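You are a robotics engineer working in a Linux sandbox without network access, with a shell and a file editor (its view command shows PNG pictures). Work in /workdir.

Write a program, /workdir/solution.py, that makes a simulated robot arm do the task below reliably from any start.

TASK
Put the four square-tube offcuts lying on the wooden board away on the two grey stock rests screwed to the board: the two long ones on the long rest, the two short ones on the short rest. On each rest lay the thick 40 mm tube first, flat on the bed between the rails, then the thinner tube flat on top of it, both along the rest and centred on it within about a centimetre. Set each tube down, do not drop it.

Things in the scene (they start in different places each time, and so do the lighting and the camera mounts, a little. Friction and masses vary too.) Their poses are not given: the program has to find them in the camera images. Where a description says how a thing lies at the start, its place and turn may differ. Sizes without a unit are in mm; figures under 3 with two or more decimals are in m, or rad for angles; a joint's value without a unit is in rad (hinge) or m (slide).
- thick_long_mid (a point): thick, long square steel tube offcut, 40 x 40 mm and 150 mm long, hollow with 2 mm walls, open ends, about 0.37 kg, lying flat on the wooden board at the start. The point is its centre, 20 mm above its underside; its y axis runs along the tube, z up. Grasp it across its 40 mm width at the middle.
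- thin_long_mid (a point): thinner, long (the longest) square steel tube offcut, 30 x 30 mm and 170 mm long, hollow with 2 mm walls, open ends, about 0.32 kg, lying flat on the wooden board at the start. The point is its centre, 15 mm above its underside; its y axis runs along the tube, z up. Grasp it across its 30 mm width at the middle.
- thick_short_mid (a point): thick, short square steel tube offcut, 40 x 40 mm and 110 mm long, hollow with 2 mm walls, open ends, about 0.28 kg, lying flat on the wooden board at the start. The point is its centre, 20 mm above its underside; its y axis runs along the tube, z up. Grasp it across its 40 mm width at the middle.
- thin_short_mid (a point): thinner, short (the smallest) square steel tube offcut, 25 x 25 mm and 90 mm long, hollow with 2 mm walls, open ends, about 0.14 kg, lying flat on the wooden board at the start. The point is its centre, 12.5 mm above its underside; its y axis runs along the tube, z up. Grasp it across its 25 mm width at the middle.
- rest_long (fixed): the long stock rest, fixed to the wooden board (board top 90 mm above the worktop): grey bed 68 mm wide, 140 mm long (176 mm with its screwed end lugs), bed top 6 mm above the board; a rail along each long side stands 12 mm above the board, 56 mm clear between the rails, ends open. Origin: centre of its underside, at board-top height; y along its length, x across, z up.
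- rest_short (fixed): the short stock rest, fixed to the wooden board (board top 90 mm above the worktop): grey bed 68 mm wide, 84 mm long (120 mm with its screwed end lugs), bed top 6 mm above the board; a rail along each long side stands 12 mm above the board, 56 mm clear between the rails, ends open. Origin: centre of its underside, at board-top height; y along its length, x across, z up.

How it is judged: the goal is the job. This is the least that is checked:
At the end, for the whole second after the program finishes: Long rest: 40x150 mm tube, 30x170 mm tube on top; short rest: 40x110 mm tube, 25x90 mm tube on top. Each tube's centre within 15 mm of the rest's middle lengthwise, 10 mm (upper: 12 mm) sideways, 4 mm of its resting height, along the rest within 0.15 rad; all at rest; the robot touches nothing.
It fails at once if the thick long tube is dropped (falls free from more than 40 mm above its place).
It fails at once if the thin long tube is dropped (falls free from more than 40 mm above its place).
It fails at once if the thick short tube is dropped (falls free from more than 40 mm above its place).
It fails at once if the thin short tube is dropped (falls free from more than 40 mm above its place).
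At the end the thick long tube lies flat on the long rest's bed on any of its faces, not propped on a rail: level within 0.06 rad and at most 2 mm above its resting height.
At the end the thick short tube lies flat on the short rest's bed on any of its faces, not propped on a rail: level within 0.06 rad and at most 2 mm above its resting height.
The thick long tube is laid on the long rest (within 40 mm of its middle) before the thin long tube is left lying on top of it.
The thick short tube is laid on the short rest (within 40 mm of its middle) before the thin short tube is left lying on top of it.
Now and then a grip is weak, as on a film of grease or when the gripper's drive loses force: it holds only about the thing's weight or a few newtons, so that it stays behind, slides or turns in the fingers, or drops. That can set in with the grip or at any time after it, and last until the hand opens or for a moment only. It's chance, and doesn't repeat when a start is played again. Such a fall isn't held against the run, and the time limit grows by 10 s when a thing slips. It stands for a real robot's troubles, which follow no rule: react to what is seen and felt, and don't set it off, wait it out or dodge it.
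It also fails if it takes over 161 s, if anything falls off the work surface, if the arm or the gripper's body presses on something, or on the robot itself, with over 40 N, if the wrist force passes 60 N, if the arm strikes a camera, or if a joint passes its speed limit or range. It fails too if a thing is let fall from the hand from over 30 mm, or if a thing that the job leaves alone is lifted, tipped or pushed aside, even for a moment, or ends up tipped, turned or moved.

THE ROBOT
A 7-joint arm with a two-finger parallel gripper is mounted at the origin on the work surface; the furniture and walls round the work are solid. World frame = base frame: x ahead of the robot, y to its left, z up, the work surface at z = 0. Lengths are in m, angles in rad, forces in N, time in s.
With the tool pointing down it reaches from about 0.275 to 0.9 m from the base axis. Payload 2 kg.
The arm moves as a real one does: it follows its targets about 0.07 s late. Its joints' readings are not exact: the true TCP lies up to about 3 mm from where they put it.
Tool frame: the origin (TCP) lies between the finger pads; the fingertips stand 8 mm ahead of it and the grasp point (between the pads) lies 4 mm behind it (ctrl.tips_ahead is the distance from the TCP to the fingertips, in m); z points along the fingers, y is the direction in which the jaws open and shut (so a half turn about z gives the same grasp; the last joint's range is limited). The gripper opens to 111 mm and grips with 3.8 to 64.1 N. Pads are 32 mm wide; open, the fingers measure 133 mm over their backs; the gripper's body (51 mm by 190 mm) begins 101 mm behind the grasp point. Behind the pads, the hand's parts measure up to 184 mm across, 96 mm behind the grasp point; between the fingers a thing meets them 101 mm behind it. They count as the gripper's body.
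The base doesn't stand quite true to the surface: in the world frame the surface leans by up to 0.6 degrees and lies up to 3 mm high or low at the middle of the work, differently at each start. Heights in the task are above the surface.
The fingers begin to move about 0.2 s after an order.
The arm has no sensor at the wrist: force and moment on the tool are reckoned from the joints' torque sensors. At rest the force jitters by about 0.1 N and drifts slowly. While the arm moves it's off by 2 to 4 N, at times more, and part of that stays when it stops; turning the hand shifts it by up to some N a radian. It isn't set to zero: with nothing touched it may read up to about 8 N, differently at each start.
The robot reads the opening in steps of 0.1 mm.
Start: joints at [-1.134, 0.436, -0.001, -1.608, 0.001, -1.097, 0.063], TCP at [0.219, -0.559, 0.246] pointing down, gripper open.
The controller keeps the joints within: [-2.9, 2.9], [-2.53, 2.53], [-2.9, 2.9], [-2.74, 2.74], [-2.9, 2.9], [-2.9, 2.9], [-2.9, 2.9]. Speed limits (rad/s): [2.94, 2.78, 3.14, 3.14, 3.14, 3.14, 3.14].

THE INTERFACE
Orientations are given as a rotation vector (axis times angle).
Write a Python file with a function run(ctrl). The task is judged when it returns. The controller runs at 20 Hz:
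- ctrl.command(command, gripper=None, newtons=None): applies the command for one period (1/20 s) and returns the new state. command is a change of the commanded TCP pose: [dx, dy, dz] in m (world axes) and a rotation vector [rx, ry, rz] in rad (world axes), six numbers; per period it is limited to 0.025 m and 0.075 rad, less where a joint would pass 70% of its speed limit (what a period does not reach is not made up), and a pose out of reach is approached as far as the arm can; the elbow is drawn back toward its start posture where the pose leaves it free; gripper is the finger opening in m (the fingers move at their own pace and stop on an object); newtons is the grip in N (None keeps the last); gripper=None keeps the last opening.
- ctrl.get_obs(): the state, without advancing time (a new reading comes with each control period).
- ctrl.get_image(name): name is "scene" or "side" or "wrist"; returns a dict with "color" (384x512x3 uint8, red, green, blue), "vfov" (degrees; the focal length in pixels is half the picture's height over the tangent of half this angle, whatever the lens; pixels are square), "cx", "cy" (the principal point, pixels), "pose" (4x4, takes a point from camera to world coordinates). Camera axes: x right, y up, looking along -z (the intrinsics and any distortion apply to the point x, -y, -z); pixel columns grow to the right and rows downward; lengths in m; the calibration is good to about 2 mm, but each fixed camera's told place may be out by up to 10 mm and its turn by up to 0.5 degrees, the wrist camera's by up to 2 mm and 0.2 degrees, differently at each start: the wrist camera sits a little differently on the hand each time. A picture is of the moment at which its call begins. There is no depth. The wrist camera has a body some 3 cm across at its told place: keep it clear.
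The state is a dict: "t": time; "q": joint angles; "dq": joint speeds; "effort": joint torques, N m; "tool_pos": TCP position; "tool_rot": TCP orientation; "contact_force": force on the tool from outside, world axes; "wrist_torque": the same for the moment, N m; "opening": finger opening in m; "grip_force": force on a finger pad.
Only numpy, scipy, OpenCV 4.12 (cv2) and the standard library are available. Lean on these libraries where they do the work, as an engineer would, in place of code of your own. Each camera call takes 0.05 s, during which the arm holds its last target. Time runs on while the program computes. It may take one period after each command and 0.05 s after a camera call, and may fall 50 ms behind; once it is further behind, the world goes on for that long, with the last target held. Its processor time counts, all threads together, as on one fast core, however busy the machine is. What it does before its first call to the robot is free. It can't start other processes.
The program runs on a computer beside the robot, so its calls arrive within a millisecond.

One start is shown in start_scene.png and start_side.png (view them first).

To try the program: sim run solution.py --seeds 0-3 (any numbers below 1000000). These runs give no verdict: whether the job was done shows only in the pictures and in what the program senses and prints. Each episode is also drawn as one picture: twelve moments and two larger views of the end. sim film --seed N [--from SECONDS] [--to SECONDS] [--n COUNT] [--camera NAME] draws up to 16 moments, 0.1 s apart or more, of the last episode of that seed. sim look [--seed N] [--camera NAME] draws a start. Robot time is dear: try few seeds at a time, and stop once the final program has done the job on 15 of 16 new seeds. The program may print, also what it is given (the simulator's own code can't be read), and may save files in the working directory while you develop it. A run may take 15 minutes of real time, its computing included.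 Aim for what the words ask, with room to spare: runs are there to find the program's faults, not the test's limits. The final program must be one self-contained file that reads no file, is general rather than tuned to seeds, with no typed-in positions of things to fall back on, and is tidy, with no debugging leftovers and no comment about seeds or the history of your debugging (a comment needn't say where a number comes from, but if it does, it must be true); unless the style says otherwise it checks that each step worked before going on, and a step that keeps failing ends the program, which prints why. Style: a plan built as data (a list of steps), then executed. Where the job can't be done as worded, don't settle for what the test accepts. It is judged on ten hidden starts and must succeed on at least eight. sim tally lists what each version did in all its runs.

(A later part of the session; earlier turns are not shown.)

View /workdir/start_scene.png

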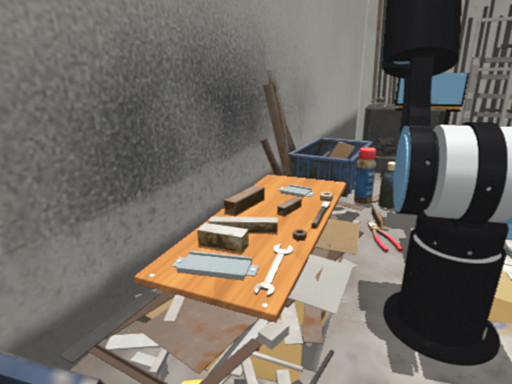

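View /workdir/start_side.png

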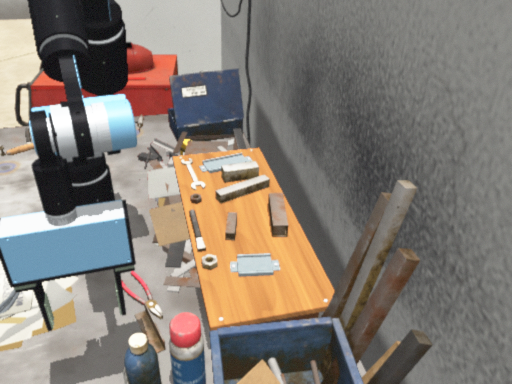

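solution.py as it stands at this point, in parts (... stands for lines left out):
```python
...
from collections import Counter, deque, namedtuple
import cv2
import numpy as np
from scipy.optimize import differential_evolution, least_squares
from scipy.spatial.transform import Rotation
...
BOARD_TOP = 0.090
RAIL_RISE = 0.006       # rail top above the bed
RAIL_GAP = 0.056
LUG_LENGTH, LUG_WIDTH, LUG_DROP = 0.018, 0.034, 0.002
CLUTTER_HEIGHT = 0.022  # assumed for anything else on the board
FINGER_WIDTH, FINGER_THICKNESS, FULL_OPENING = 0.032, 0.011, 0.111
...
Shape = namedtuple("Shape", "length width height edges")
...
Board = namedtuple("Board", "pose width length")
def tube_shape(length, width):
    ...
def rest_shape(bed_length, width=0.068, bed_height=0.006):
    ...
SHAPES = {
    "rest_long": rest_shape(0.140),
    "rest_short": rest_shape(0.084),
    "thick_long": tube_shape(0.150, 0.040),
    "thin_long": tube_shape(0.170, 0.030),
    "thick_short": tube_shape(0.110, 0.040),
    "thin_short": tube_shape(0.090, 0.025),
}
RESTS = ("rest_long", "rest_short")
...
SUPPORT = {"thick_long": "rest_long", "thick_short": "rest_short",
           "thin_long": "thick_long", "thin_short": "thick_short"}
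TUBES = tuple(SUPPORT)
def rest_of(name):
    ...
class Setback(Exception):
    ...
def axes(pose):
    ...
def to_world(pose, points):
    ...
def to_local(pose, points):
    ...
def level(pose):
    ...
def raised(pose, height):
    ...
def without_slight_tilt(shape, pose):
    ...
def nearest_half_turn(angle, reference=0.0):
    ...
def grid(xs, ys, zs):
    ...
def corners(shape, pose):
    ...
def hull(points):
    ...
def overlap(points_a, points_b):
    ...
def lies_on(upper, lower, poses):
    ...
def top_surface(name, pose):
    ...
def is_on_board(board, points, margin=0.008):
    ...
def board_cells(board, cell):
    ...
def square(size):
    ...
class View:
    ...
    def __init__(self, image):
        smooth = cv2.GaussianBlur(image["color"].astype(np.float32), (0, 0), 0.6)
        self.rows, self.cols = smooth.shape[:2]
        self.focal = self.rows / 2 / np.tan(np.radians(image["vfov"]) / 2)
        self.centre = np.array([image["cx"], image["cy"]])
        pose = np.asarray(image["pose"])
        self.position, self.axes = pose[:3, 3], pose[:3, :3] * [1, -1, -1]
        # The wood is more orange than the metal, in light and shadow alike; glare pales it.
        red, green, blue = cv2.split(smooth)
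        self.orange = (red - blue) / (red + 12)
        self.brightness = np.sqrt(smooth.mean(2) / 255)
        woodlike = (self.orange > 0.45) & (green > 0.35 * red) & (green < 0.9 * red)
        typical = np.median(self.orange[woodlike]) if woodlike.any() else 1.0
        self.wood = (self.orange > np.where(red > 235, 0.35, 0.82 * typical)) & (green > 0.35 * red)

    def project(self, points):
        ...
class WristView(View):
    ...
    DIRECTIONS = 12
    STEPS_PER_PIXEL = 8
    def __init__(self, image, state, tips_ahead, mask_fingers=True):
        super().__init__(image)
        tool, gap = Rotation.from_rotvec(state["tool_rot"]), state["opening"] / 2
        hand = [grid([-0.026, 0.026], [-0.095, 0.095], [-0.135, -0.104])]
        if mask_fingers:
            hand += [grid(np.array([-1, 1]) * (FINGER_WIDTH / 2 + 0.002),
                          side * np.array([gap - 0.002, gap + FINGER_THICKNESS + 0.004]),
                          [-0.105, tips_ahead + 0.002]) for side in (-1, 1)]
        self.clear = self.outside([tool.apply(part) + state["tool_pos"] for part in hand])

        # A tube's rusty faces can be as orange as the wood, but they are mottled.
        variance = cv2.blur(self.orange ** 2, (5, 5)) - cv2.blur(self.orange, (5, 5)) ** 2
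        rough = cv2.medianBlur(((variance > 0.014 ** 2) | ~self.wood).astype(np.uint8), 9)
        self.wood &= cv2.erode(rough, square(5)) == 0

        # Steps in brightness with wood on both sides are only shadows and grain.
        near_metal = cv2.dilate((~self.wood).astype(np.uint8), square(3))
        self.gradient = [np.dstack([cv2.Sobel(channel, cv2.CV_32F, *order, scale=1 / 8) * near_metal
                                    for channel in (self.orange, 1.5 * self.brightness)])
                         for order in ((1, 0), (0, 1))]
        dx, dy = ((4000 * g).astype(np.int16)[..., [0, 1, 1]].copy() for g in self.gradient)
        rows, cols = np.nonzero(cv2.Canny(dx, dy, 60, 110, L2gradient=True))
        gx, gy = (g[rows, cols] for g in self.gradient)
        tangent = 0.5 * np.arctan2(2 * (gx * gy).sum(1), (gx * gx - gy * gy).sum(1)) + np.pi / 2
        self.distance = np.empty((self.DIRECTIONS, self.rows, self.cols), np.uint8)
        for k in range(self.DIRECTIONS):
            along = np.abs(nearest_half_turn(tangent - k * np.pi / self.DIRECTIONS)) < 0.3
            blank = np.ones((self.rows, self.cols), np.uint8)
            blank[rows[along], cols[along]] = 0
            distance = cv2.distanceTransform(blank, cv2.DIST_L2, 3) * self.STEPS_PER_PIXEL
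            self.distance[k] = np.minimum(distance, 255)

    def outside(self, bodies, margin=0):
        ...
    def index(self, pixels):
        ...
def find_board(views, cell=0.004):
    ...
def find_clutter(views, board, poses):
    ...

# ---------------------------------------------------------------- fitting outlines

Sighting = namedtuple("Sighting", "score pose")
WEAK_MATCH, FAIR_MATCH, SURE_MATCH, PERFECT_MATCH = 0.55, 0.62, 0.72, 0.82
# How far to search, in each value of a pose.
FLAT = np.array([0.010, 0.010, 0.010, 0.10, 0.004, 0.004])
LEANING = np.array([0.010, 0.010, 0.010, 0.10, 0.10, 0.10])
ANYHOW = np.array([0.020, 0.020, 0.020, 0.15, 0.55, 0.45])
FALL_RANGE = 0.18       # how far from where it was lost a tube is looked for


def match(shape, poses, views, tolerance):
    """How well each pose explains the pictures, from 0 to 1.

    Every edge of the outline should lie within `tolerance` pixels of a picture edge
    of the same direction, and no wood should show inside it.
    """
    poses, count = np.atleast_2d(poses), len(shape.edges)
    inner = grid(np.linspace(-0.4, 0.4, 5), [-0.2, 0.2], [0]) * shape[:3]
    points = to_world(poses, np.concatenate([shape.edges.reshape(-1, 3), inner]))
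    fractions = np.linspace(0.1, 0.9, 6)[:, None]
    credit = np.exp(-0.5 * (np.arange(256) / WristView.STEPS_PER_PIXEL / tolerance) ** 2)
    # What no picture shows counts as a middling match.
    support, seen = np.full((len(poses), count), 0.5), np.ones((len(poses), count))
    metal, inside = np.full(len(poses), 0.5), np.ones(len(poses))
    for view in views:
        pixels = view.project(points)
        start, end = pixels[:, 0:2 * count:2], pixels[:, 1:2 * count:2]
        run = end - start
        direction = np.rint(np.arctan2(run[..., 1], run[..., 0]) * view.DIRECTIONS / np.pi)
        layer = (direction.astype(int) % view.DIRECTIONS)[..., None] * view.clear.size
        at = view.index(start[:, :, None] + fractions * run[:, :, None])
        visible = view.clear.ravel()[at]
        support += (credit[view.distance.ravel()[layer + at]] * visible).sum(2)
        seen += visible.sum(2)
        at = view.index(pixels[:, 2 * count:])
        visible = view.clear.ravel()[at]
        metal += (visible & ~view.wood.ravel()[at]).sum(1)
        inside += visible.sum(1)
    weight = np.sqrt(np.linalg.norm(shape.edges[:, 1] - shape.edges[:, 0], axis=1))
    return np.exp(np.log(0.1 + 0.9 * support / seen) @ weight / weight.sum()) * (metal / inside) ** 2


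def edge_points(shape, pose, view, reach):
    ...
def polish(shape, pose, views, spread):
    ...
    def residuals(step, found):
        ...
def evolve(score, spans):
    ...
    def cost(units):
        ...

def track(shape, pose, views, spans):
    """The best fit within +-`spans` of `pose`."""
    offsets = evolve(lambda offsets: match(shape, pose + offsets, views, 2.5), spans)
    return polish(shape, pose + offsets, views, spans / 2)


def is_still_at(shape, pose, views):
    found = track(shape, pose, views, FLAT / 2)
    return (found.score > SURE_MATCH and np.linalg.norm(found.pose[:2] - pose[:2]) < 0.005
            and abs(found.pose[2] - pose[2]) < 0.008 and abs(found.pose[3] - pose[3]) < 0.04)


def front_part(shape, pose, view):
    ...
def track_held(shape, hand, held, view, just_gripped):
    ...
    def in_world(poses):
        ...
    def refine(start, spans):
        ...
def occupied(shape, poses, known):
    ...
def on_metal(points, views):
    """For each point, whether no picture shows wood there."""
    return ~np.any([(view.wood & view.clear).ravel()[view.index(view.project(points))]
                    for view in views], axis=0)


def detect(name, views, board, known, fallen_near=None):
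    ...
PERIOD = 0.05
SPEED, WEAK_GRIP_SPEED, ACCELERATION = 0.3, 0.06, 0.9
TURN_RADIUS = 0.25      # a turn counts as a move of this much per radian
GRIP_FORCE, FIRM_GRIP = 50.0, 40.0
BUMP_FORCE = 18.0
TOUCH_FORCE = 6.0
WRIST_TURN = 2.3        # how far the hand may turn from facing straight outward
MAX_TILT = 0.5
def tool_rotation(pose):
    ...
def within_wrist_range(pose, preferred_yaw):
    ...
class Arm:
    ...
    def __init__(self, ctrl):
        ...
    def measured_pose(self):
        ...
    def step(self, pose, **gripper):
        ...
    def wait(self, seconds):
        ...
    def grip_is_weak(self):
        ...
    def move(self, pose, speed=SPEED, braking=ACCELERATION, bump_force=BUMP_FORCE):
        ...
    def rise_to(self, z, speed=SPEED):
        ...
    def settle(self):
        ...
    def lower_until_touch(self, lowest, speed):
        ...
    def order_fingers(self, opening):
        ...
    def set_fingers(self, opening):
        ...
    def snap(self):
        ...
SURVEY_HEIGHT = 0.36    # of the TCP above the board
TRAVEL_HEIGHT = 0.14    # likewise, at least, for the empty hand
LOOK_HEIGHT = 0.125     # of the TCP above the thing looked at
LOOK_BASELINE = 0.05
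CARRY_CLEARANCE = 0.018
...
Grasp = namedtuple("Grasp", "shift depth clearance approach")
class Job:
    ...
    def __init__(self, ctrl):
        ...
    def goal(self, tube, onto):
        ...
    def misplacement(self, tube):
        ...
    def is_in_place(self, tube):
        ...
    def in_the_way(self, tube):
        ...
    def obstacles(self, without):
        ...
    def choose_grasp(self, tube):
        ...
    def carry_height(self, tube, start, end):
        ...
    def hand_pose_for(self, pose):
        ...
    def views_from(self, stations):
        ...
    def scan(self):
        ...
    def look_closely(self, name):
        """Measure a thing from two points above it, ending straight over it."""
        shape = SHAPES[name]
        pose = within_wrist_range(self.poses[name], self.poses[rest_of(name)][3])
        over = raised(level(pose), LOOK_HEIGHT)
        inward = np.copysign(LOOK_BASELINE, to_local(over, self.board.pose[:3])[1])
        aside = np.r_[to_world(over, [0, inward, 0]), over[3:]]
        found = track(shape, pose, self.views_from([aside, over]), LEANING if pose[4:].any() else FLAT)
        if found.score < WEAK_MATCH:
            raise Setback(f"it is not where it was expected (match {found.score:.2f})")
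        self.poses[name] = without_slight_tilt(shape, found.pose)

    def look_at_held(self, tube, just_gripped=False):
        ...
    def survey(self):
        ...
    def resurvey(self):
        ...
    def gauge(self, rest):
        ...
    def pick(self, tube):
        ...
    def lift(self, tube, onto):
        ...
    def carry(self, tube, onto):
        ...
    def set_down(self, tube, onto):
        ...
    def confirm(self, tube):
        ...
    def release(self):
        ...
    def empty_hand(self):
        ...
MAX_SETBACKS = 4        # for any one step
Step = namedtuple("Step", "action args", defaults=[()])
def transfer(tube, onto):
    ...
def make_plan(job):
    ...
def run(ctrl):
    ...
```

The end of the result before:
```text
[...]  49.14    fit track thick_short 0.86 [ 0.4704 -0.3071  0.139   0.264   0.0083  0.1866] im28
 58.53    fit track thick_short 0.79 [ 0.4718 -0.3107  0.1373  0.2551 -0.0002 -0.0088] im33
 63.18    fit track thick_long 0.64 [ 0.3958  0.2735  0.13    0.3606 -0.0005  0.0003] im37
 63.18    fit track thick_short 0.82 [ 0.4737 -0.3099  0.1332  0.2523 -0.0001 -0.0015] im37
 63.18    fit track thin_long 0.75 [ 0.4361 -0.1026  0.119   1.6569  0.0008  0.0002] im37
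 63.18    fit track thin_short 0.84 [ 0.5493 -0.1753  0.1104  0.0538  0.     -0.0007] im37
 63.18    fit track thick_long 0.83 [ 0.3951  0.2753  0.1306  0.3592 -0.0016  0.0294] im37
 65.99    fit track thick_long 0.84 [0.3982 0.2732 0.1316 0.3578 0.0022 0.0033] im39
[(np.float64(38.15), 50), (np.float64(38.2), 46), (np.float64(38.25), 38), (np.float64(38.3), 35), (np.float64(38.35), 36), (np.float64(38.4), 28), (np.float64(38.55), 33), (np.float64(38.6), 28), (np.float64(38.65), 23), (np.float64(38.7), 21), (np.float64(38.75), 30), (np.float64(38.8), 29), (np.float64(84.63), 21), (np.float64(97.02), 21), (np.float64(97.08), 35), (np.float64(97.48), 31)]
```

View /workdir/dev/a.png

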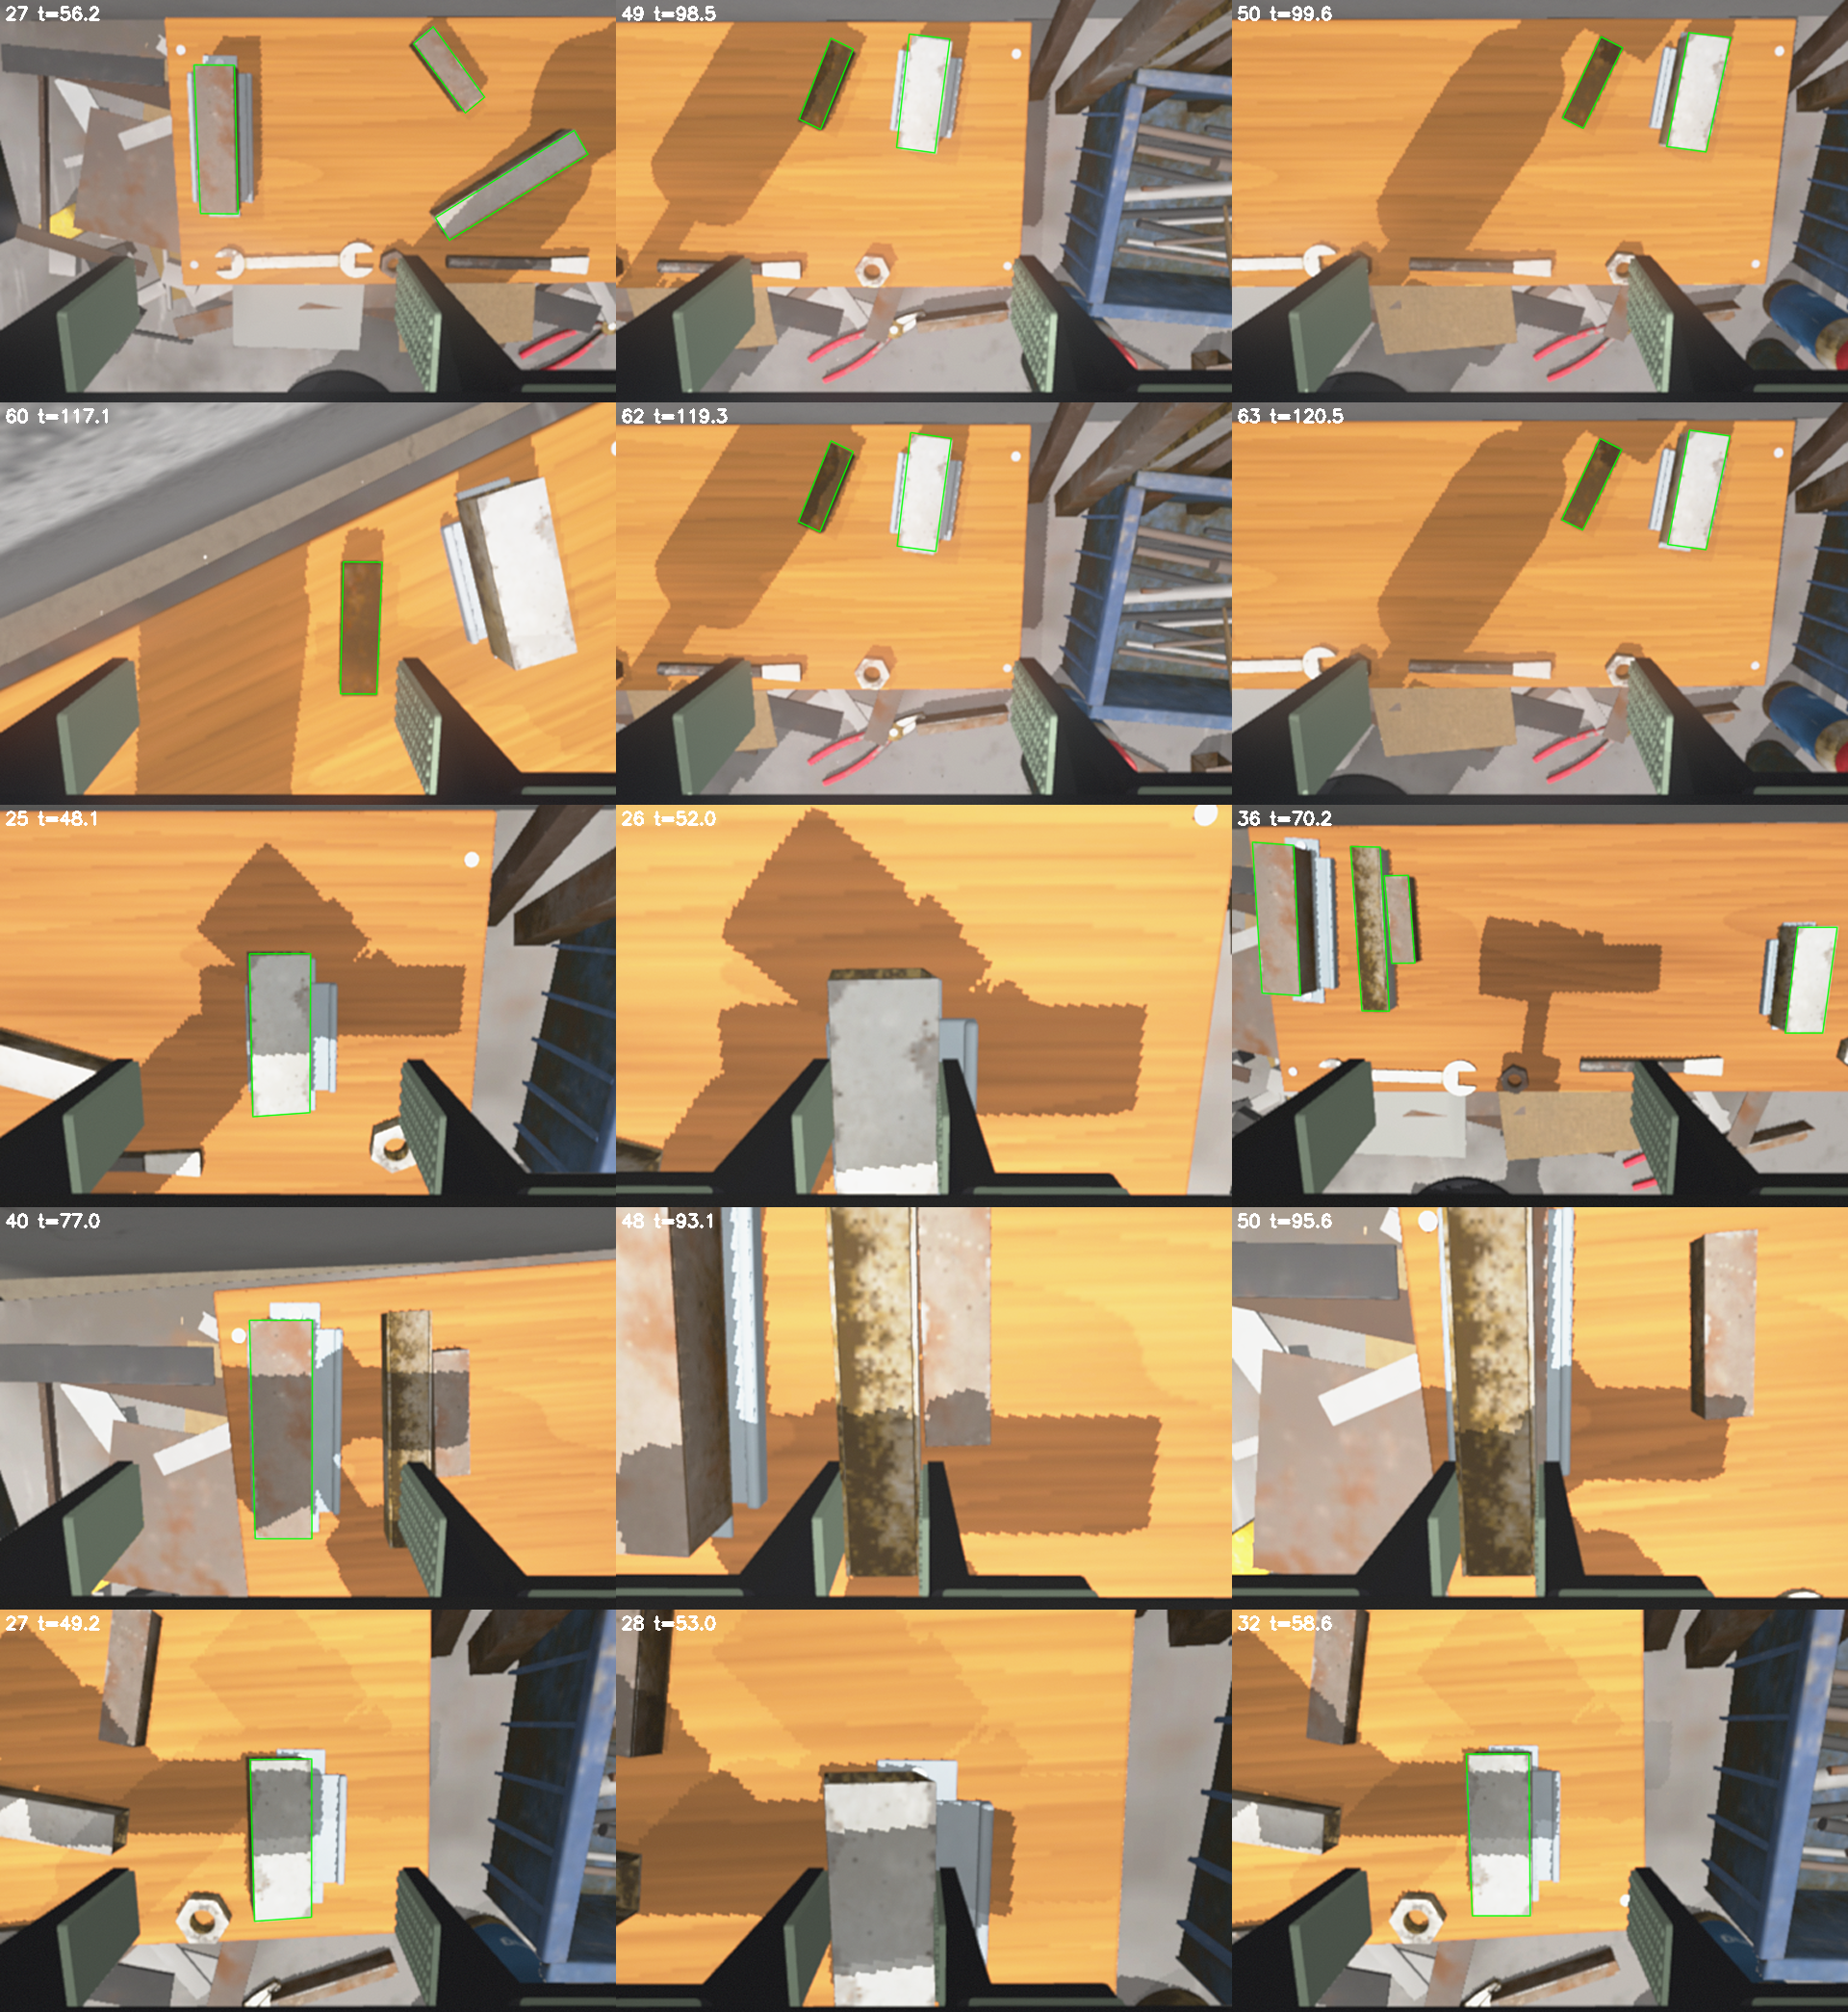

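```bash
cd /workdir; for k in 0 1 2 3; do mv dev/r$k.pkl dev/old/g$k.pkl; done; cp solution.py dev/prev.py; python3 - <<'E'
s=open('solution.py').read()
def rep(a,b):
    global s
    assert s.count(a)==1,a
    s=s.replace(a,b)
def between(a,b,new):
    global s
    i=s.index(a);j=s.index(b,i);s=s[:i]+new+s[j:]
rep('''        self.wood = (self.orange > np.where(red > 235, 0.35, 0.82 * typical)) & (green > 0.35 * red)
''','''        self.wood = (self.orange > np.where(red > 235, 0.35, 0.82 * typical)) & (green > 0.35 * red)
        self.dark = red < 0.7 * np.percentile(red[woodlike], 80) if woodlike.any() else ~self.wood
''')
between("        # A tube's rusty faces","        dx, dy =",'''        # A tube's rusty faces can be as orange as the wood, but they are mottled or dark.
        variance = cv2.blur(self.orange ** 2, (5, 5)) - cv2.blur(self.orange, (5, 5)) ** 2
        rough = cv2.medianBlur(((variance > 0.014 ** 2) | ~self.wood).astype(np.uint8), 9)
        self.wood &= cv2.erode(rough, square(5)) == 0
        self.metal = np.select([~self.wood, self.dark], [1.0, 0.85]).astype(np.float32)

        # Steps in brightness with wood on both sides are mostly shadows and grain.
        weight = cv2.dilate(self.metal, square(3)) ** 6
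        self.gradient = [np.dstack([cv2.Sobel(channel, cv2.CV_32F, *order, scale=1 / 8) * weight
                                    for channel in (self.orange, 1.5 * self.brightness)])
                         for order in ((1, 0), (0, 1))]
''')
rep("(visible & ~view.wood.ravel()[at]).sum(1)","(visible * view.metal.ravel()[at]).sum(1)")
rep("* (metal / inside) ** 2","* metal / inside")
rep("metal, inside = np.full(len(poses), 0.5), np.ones(len(poses))","metal, inside = np.full(len(poses), 0.25), np.ones(len(poses))")
rep('''    """For each point, whether no picture shows wood there."""
    return ~np.any([(view.wood & view.clear).ravel()[view.index(view.project(points))]''','''    """For each point, whether no picture plainly shows wood there."""
    return ~np.any([((view.metal == 0) & view.clear).ravel()[view.index(view.project(points))]''')
rep("LEANING = np.array([0.010, 0.010, 0.010, 0.10, 0.10, 0.10])","LEANING = np.array([0.008, 0.008, 0.008, 0.06, 0.12, 0.25])")
rep('''def is_still_at''','''def measure(shape, pose, views):
    """The best fit near `pose`: flat, unless a tilted one is clearly better."""
    flat, tilted = track(shape, level(pose), views, FLAT), track(shape, pose, views, LEANING)
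    return tilted if tilted.score > flat.score + 0.015 else flat


def is_still_at''')
rep("        found = track(shape, pose, self.views_from([aside, over]), LEANING if pose[4:].any() else FLAT)\n",
"""        views = self.views_from([aside, over])
        found = track(shape, pose, views, FLAT) if name in RESTS else measure(shape, pose, views)
""")
open('solution.py','w').write(s)
E
cat > dev/t6.py <<'E'
import pickle,glob,sys
from multiprocessing import Pool
exec(open('solution.py').read())
np.set_printoptions(precision=2,suppress=True,linewidth=170)
def one(fn):
    L=pickle.load(open(fn,'rb'));out=[];done=set()
    for f in L['fits']:
        if f[1]!='track' or f[2] in RESTS or f[5] in done: continue
        ims=L['ims'][f[5]-2:f[5]]
        if ims[1][2]['tool_pos'][2]>.4: continue
        done.add(f[5])
        V=[WristView(i[1],i[2],.008) for i in ims];sh=SHAPES[f[2]]
        p=f[4]+np.r_[np.random.uniform(-.003,.003,3),np.random.uniform(-.015,.015),0,0]
        a=track(sh,level(p),V,FLAT);b=track(sh,p,V,LEANING)
        out.append((fn[8:-4],round(f[0]),f[2],f[3],a.score,b.score,1000*(a.pose-f[4])[:3],b.pose[4:],f[4][4:]))
    return out
R=sum(Pool(4).map(one,sorted(glob.glob('dev/old/[gf]*.pkl')+glob.glob('dev/old/r[0-9].pkl'))),[])
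print(len(R))
for r in R:
    if r[3]<.75 or r[4]<.75 or r[5]>r[4]+.008 or np.abs(r[6][:2]).max()>.8 or abs(r[6][2])>2.5: print(*r[:3],*[f'{x:.3f}' for x in r[3:6]],*r[6:])
print('flat scores',np.percentile([r[4] for r in R],[5,25,50,95]),'tilt noise',np.percentile(np.abs([r[7] for r in R]),[50,90,97],axis=0).T)
E
OMP_NUM_THREADS=1 python3 dev/t6.py;  OMP_NUM_THREADS=1 python3 dev/t4.py old/roll0 old/roll1 old/roll2 old/f120 old/g3 old/g3:2 old/g2 old/g0:2| grep -v "^        " | cut -c1-220
```

```text
110
f117 16 thick_long 0.834 0.851 0.896 [-0.06  0.04 -0.15] [0.01 0.03] [-0.    0.02]
f117 29 thick_long 0.882 0.892 0.901 [-0.   -0.01 -0.09] [-0.01  0.01] [-0. -0.]
f117 35 thick_short 0.867 0.872 0.892 [-0.02 -0.02 -0.18] [ 0.05 -0.02] [ 0.02 -0.01]
f117 55 thick_short 0.847 0.857 0.870 [-0.03  0.04 -0.16] [0.05 0.02] [0.   0.01]
f117 67 thick_short 0.876 0.888 0.903 [ 0.01 -0.01  0.07] [0.   0.03] [-0.    0.01]
f117 70 thin_long 0.861 0.871 0.904 [-0.04  0.01 -0.28] [ 0.01 -0.03] [-0.   -0.01]
f117 85 thin_long 0.861 0.879 0.893 [ 0.   -0.02  0.11] [ 0.01 -0.03] [ 0.   -0.01]
f117 117 thin_short 0.579 0.521 0.625 [-2.82  1.77  0.72] [ 0.14 -0.84] [ 0.41 -0.54]
f117 127 thin_short 0.684 0.501 0.692 [-0.16  3.29  5.9 ] [ 0.02 -0.75] [ 0.02 -0.75]
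f117 136 thin_short 0.352 0.301 0.461 [-0.91  1.46 -7.22] [ 0.06 -0.34] [ 0.06 -0.34]
f117 145 thin_short 0.620 0.508 0.726 [-0.48  3.71  2.11] [ 0.09 -1.  ] [ 0.06 -0.73]
f120 18 thick_long 0.889 0.900 0.910 [ 0.01  0.01 -0.07] [0.   0.02] [-0.    0.01]
f120 37 thick_short 0.842 0.855 0.878 [0.08 0.11 2.25] [ 0.06 -0.02] [ 0.03 -0.01]
f120 56 thick_short 0.336 0.377 0.391 [ 1.32 -4.32 -9.37] [-0.35 -0.03] [-0.49  0.06]
f120 69 thick_short 0.281 0.307 0.330 [-3.21  0.03 -1.56] [0.6  0.21] [0.52 0.41]
f120 81 thick_short 0.447 0.406 0.447 [-1.45 -9.59  6.44] [-0.29  0.45] [-0.29  0.47]
f120 91 thick_short 0.450 0.453 0.473 [-6.27  0.75 -3.89] [0.55 0.25] [0.53 0.31]
g0 14 thick_long 0.855 0.862 0.877 [-0.05 -0.03  0.12] [0.   0.01] [0. 0.]
g0 27 thick_long 0.862 0.872 0.884 [ 0.02 -0.03 -0.02] [0.01 0.01] [0. 0.]
g0 48 thick_short 0.863 0.823 0.876 [-0.13  0.1  -0.61] [0.02 0.21] [0.03 0.21]
g0 58 thick_short 0.826 0.830 0.840 [-0.02 -0.04 -0.12] [ 0.   -0.01] [ 0. -0.]
g0 60 thin_long 0.858 0.864 0.906 [0.02 0.01 0.09] [-0.01  0.02] [0.   0.01]
g0 77 thick_long 0.867 0.880 0.902 [-0.    0.04  0.14] [0.01 0.01] [0. 0.]
g0 87 thick_long 0.851 0.861 0.889 [ 0.01  0.03 -0.05] [0.02 0.01] [-0.  0.]
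g0 122 thin_short 0.844 0.852 0.863 [ 0.   -0.    0.16] [0.07 0.11] [ 0. -0.]
g1 14 thick_long 0.872 0.882 0.910 [-0.01 -0.    0.04] [0.01 0.02] [0.   0.01]
g1 27 thick_long 0.868 0.870 0.888 [-0.05  0.05  0.05] [ 0.01 -0.  ] [ 0. -0.]
g1 33 thick_short 0.843 0.853 0.884 [0.02 0.   0.05] [ 0.05 -0.02] [ 0.02 -0.01]
g1 46 thick_short 0.830 0.842 0.869 [-0.03  0.02 -0.07] [0.01 0.03] [0.   0.01]
g1 48 thin_long 0.878 0.890 0.925 [ 0.01 -0.   -0.07] [-0.01  0.03] [-0.    0.01]
g1 91 thin_short 0.822 0.832 0.900 [ 0.05 -0.02  0.12] [0.07 0.04] [0. 0.]
g1 102 thin_short 0.804 0.811 0.870 [0.08 0.04 0.18] [ 0.08 -0.02] [0.   0.01]
g2 13 thick_long 0.880 0.891 0.910 [-0.01  0.03 -0.07] [0.01 0.02] [-0.  0.]
g2 25 thick_long 0.835 0.845 0.882 [ 0.03 -0.01  0.01] [0.01 0.02] [0. 0.]
g2 31 thick_short 0.865 0.875 0.889 [ 0.  0. -0.] [0.05 0.02] [0. 0.]
g2 46 thick_long 0.837 0.840 0.897 [-0.02  0.01 -0.1 ] [0.01 0.02] [0. 0.]
g2 49 thick_short 0.859 0.789 0.868 [-0.07 -0.13 -1.62] [0.01 0.19] [0.01 0.19]
g2 59 thick_short 0.788 0.807 0.844 [ 0.01 -0.04 -0.09] [0.04 0.06] [-0.   -0.01]
g2 66 thick_long 0.836 0.844 0.893 [ 0.   -0.02  0.19] [0.01 0.02] [0. 0.]
g2 81 thin_long 0.878 0.888 0.914 [ 0.01 -0.02  0.04] [-0.    0.02] [0. 0.]
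g2 101 thin_long 0.836 0.846 0.894 [ 0.   -0.07  0.17] [-0.01  0.03] [0.   0.01]
g3 26 thick_long 0.848 0.867 0.910 [-0.01  0.01  0.08] [-0.    0.02] [0.   0.01]
g3 32 thick_short 0.875 0.889 0.909 [-0.01  0.02 -0.06] [0.05 0.02] [0. 0.]
g3 48 thin_long 0.842 0.852 0.886 [-0.01  0.03  0.07] [ 0.02 -0.04] [ 0.   -0.02]
g3 64 thick_short 0.842 0.836 0.861 [-2.22 -0.62 -2.41] [-0.01  0.01] [ 0.05 -0.01]
g3 76 thin_long 0.866 0.875 0.888 [ 0.02 -0.03 -0.12] [ 0.01 -0.02] [-0. -0.]
g3 88 thin_long 0.835 0.851 0.868 [ 0.   -0.01  0.14] [-0.03  0.02] [0.   0.01]
g3 106 thick_short 0.835 0.834 0.845 [-0.01 -0.09 -0.03] [-0.  0.] [-0.  0.]
g3 118 thin_short 0.017 0.710 0.713 [-1.91  0.07 -1.63] [ 0.07 -0.01] [ 0. -0.]
g3 126 thin_short 0.013 0.689 0.693 [ 3.12 -0.5   8.28] [ 0.08 -0.01] [ 0. -0.]
g3 134 thin_short 0.014 0.693 0.721 [ 3.18 -0.25  9.78] [ 0.08 -0.01] [-0. -0.]
g3 142 thin_short 0.027 0.708 0.727 [-1.15  0.12  1.24] [ 0.08 -0.01] [ 0. -0.]
r0 15 thick_long 0.837 0.854 0.906 [-0.07  0.07 -0.17] [0.02 0.02] [-0.    0.01]
r0 34 thick_short 0.875 0.884 0.904 [-0.   -0.    0.01] [ 0.02 -0.02] [-0.   -0.01]
r0 47 thick_short 0.832 0.849 0.872 [-0.06  0.04 -0.19] [0.01 0.02] [0. 0.]
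r0 50 thin_long 0.839 0.848 0.879 [ 0.   -0.01 -0.09] [ 0.01 -0.02] [ 0.   -0.01]
r0 64 thin_short 0.830 0.847 0.880 [-0.03  0.06 -0.02] [0.07 0.03] [0. 0.]
r1 16 thick_long 0.846 0.858 0.906 [-0.01 -0.01  0.02] [ 0.01 -0.01] [ 0.   -0.01]
r1 27 thick_long 0.856 0.870 0.884 [-0.04 -0.02 -0.03] [ 0. -0.] [ 0. -0.]
r1 33 thick_short 0.860 0.865 0.892 [-0.01  0.1  -0.4 ] [0.05 0.02] [0.01 0.  ]
r1 45 thick_short 0.830 0.840 0.859 [-0.01  0.01 -0.01] [0.01 0.02] [0.   0.01]
r1 47 thin_long 0.868 0.878 0.895 [ 0.01 -0.01 -0.01] [-0.01  0.04] [-0.    0.02]
r1 61 thin_short 0.855 0.844 0.870 [0.24 0.06 0.3 ] [ 0.08 -0.01] [0. 0.]
r2 15 thick_long 0.850 0.863 0.904 [-0.03  0.02  0.01] [0.01 0.03] [-0.    0.02]
r2 28 thick_long 0.865 0.873 0.882 [-0.02 -0.02 -0.08] [-0.01  0.01] [-0.  0.]
r2 35 thick_short 0.880 0.863 0.882 [ 0.06  0.   -1.49] [ 0.05 -0.02] [ 0.   -0.01]
r2 47 thick_short 0.859 0.869 0.899 [ 0.01 -0.    0.03] [0.01 0.03] [0.   0.01]
r2 50 thin_long 0.861 0.871 0.902 [-0.01 -0.   -0.15] [ 0.01 -0.03] [-0.   -0.01]
r2 64 thin_short 0.833 0.849 0.882 [0.02 0.05 0.09] [0.07 0.03] [0. 0.]
r3 16 thick_long 0.892 0.899 0.919 [ 0.01  0.04 -0.16] [0.   0.02] [0.   0.01]
r3 29 thick_long 0.832 0.846 0.856 [ 0.01 -0.01 -0.12] [ 0.02 -0.  ] [-0. -0.]
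r3 35 thick_short 0.842 0.850 0.880 [0.07 0.08 1.46] [ 0.06 -0.02] [ 0.03 -0.01]
r3 48 thick_short 0.836 0.841 0.878 [0.36 0.06 0.35] [0.01 0.02] [-0.    0.01]
r3 50 thin_long 0.856 0.870 0.916 [ 0.01 -0.01  0.01] [-0.01  0.03] [0.   0.01]
r3 65 thin_short 0.831 0.834 0.868 [ 0.03 -0.06 -0.23] [0.04 0.01] [0. 0.]
r3 95 thin_short 0.793 0.813 0.867 [0.12 0.02 0.39] [0.09 0.04] [0. 0.]
flat scores [0.5  0.84 0.86 0.89] tilt noise [[0.01 0.08 0.25]
 [0.02 0.08 0.42]]
old/roll0 Board(pose=array([ 0.447, -0.038,  0.09 ,  0.308,  0.   ,  0.   ]), width=0.3014710388183594, length=0.7405099487304687) [0.85, 0.79, 0.78, 0.52, 0.35, 0.88, 0.88, 0.87, 0.86] 4.6
   [0.1, 0.86, 0.88, 0.16, 0.7, 0.54, 0.57, 0.46, 0.57, 0.52, 0.49, 0.61, 0.73, 0.54, 0.51, 0.71, 0.8, 0.8, 0.62, 0.82] 4.2
     thick_long [0.476 0.089 0.127 0.503 0.    0.   ] [0.    0.026 0.006 0.012]
     thick_short [0.36  0.232 0.133 0.464 0.    0.   ] [0.    0.026 0.01  0.012]
     thin_long [ 0.555 -0.29   0.121  1.08   0.    -0.   ] [0.    0.023 0.01  0.012]
     thin_short [ 0.44  -0.12   0.111  0.356  0.122  0.   ] [0.    0.018 0.006 0.012]
old/roll1 Board(pose=array([ 0.447, -0.04 ,  0.09 ,  0.315,  0.   ,  0.   ]), width=0.3031587524414063, length=0.7418998413085938) [0.78, 0.5, 0.68, 0.59, 0.82, 0.86, 0.86, 0.83, 0.78, 0.48, 0.38, 0.76] 4.1
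   [0.27, 0.74, 0.86, 0.33, 0.81, 0.81, 0.8, 0.8, 0.7, 0.51, 0.52, 0.48, 0.54, 0.46, 0.48, 0.52, 0.84, 0.82] 3.9
     thick_long [ 0.56  -0.237  0.129  0.381 -0.     0.   ] [-0.035  0.02   0.005  0.016]
     thick_short [ 0.562 -0.159  0.133  1.071 -0.    -0.   ] [0.    0.026 0.01  0.012]
     thin_long [ 0.416 -0.091  0.122  0.063  0.     0.   ] [0.    0.023 0.01  0.012]
     thin_short [ 0.424  0.148  0.111  0.664 -0.     0.   ] [-0.02   0.018  0.001  0.012]
old/roll2 Board(pose=array([ 0.446, -0.04 ,  0.09 ,  0.314,  0.   ,  0.   ]), width=0.30140908813476563, length=0.7398971557617188) [0.84, 0.78, 0.78, 0.29, 0.25, 0.83, 0.75, 0.44, 0.41, 0.42, 0.83, 0.85] 4.0
   [0.43, 0.86, 0.76, 0.28, 0.75, 0.49, 0.74, 0.37, 0.79, 0.49, 0.5, 0.49, 0.5, 0.44, 0.44, 0.51, 0.81, 0.81, 0.66, 0.58, 0.56, 0.62, 0.68, 0.55, 0.56, 0.53, 0.53, 0.47] 5.6
     thick_long [ 0.424  0.203  0.123  0.34  -0.     0.   ] [0.    0.026 0.006 0.012]
     thick_short [ 0.463  0.03   0.128 -0.343  0.     0.   ] [0.    0.026 0.01  0.012]
     thin_long [ 0.436 -0.103  0.119  1.657 -0.     0.   ] [0.    0.023 0.01  0.012]
     thin_short [ 0.452 -0.234  0.111  0.224  0.    -0.   ] [0.    0.018 0.01  0.012]
old/f120 Board(pose=array([ 0.449, -0.039,  0.09 ,  0.311,  0.   ,  0.   ]), width=0.2996245422363281, length=0.7383297729492188) [0.84, 0.87, 0.88, 0.85, 0.87, 0.85] 2.9
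   [0.84, 0.54, 0.85, 0.84, 0.87] 1.1
     thick_long [ 0.538 -0.302  0.133  0.38  -0.    -0.   ] [0.    0.026 0.01  0.012]
     thick_short [0.403 0.243 0.124 0.16  0.    0.   ] [0.    0.023 0.01  0.012]
     thin_long [ 0.459 -0.015  0.117 -0.808  0.     0.   ] [0.    0.023 0.01  0.012]
     thin_short [ 0.578 -0.105  0.109  1.484  0.    -0.   ] [0.    0.018 0.01  0.012]
old/g3 Board(pose=array([ 0.447, -0.04 ,  0.09 ,  0.312,  0.   ,  0.   ]), width=0.299884521484375, length=0.74116064453125) [0.86, 0.78, 0.48, 0.51, 0.24, 0.83, 0.73, 0.22, 0.34, 0.36, 0.88, 0.9] 4.3
   [0.76, 0.69, 0.83, 0.89, 0.83, 0.8, 0.76, 0.63, 0.64, 0.58, 0.81, 0.6, 0.68, 0.56, 0.57, 0.65, 0.61] 3.0
     thick_long [0.375 0.264 0.137 0.297 0.    0.   ] [0.    0.026 0.01  0.012]
     thick_short [ 0.596 -0.261  0.138  0.183 -0.    -0.246] [0.    0.026 0.01  0.012]
     thin_long [ 0.423 -0.048  0.12   2.467 -0.     0.   ] [0.    0.023 0.01  0.012]
     thin_short [ 0.515  0.058  0.116  1.011  0.    -0.   ] [0.    0.018 0.01  0.012]
old/g3 Board(pose=array([ 0.447, -0.04 ,  0.09 ,  0.312,  0.   ,  0.   ]), width=0.299884521484375, length=0.74116064453125) [0.86, 0.78, 0.48, 0.51, 0.24, 0.83, 0.73, 0.22, 0.34, 0.36, 0.88, 0.9] 4.2
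   [0.35, 0.73, 0.85, 0.33, 0.85, 0.84] 0.8
     thick_long [0.375 0.264 0.137 0.297 0.    0.   ] there is no room for the fingers beside it
     thick_short [ 0.593 -0.261  0.14   0.179 -0.    -0.244] [0.    0.026 0.01  0.012]
     thin_long [0.375 0.265 0.169 0.298 0.    0.   ] [0.    0.023 0.01  0.012]
     thin_short [ 0.572 -0.159  0.111  3.011  0.     0.   ] [0.    0.018 0.01  0.012]
old/g2 Board(pose=array([ 0.446, -0.041,  0.09 ,  0.314,  0.   ,  0.   ]), width=0.3021435241699219, length=0.738192626953125) [0.83, 0.77, 0.76, 0.31, 0.54, 0.86, 0.77, 0.42, 0.45, 0.37, 0.86, 0.85] 4.8
   [0.67, 0.78, 0.75, 0.85, 0.84, 0.86] 2.0
     thick_long [ 0.395  0.275  0.131  0.358 -0.     0.   ] [0.    0.026 0.01  0.012]
     thick_short [ 0.472 -0.306  0.138  0.264 -0.     0.165] [0.    0.026 0.01  0.012]
     thin_long [ 0.436 -0.103  0.12   1.656 -0.     0.   ] [0.    0.023 0.01  0.012]
     thin_short [ 0.551 -0.175  0.11   0.053 -0.     0.   ] [0.    0.018 0.01  0.012]
old/g0 Board(pose=array([ 0.45 , -0.043,  0.09 ,  0.307,  0.   ,  0.   ]), width=0.3021554870605469, length=0.7392007446289063) [0.86, 0.84, 0.85, 0.81, 0.57, 0.5, 0.43, 0.86, 0.92] 4.4
   [0.78, 0.88, 0.63, 0.9, 0.85, 0.89, 0.89] 4.7
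     thick_long [ 0.397  0.285  0.135  0.238 -0.     0.   ] [0.    0.026 0.01  0.012]
     thick_short [ 0.506 -0.259  0.142  0.31   0.    -0.   ] [0.    0.026 0.01  0.012]
     thin_long [ 0.414  0.198  0.118  0.291 -0.     0.   ] [-0.06   0.023  0.01   0.012]
     thin_short [ 0.435  0.171  0.117  0.321 -0.     0.   ] there is no room for the fingers beside it
```

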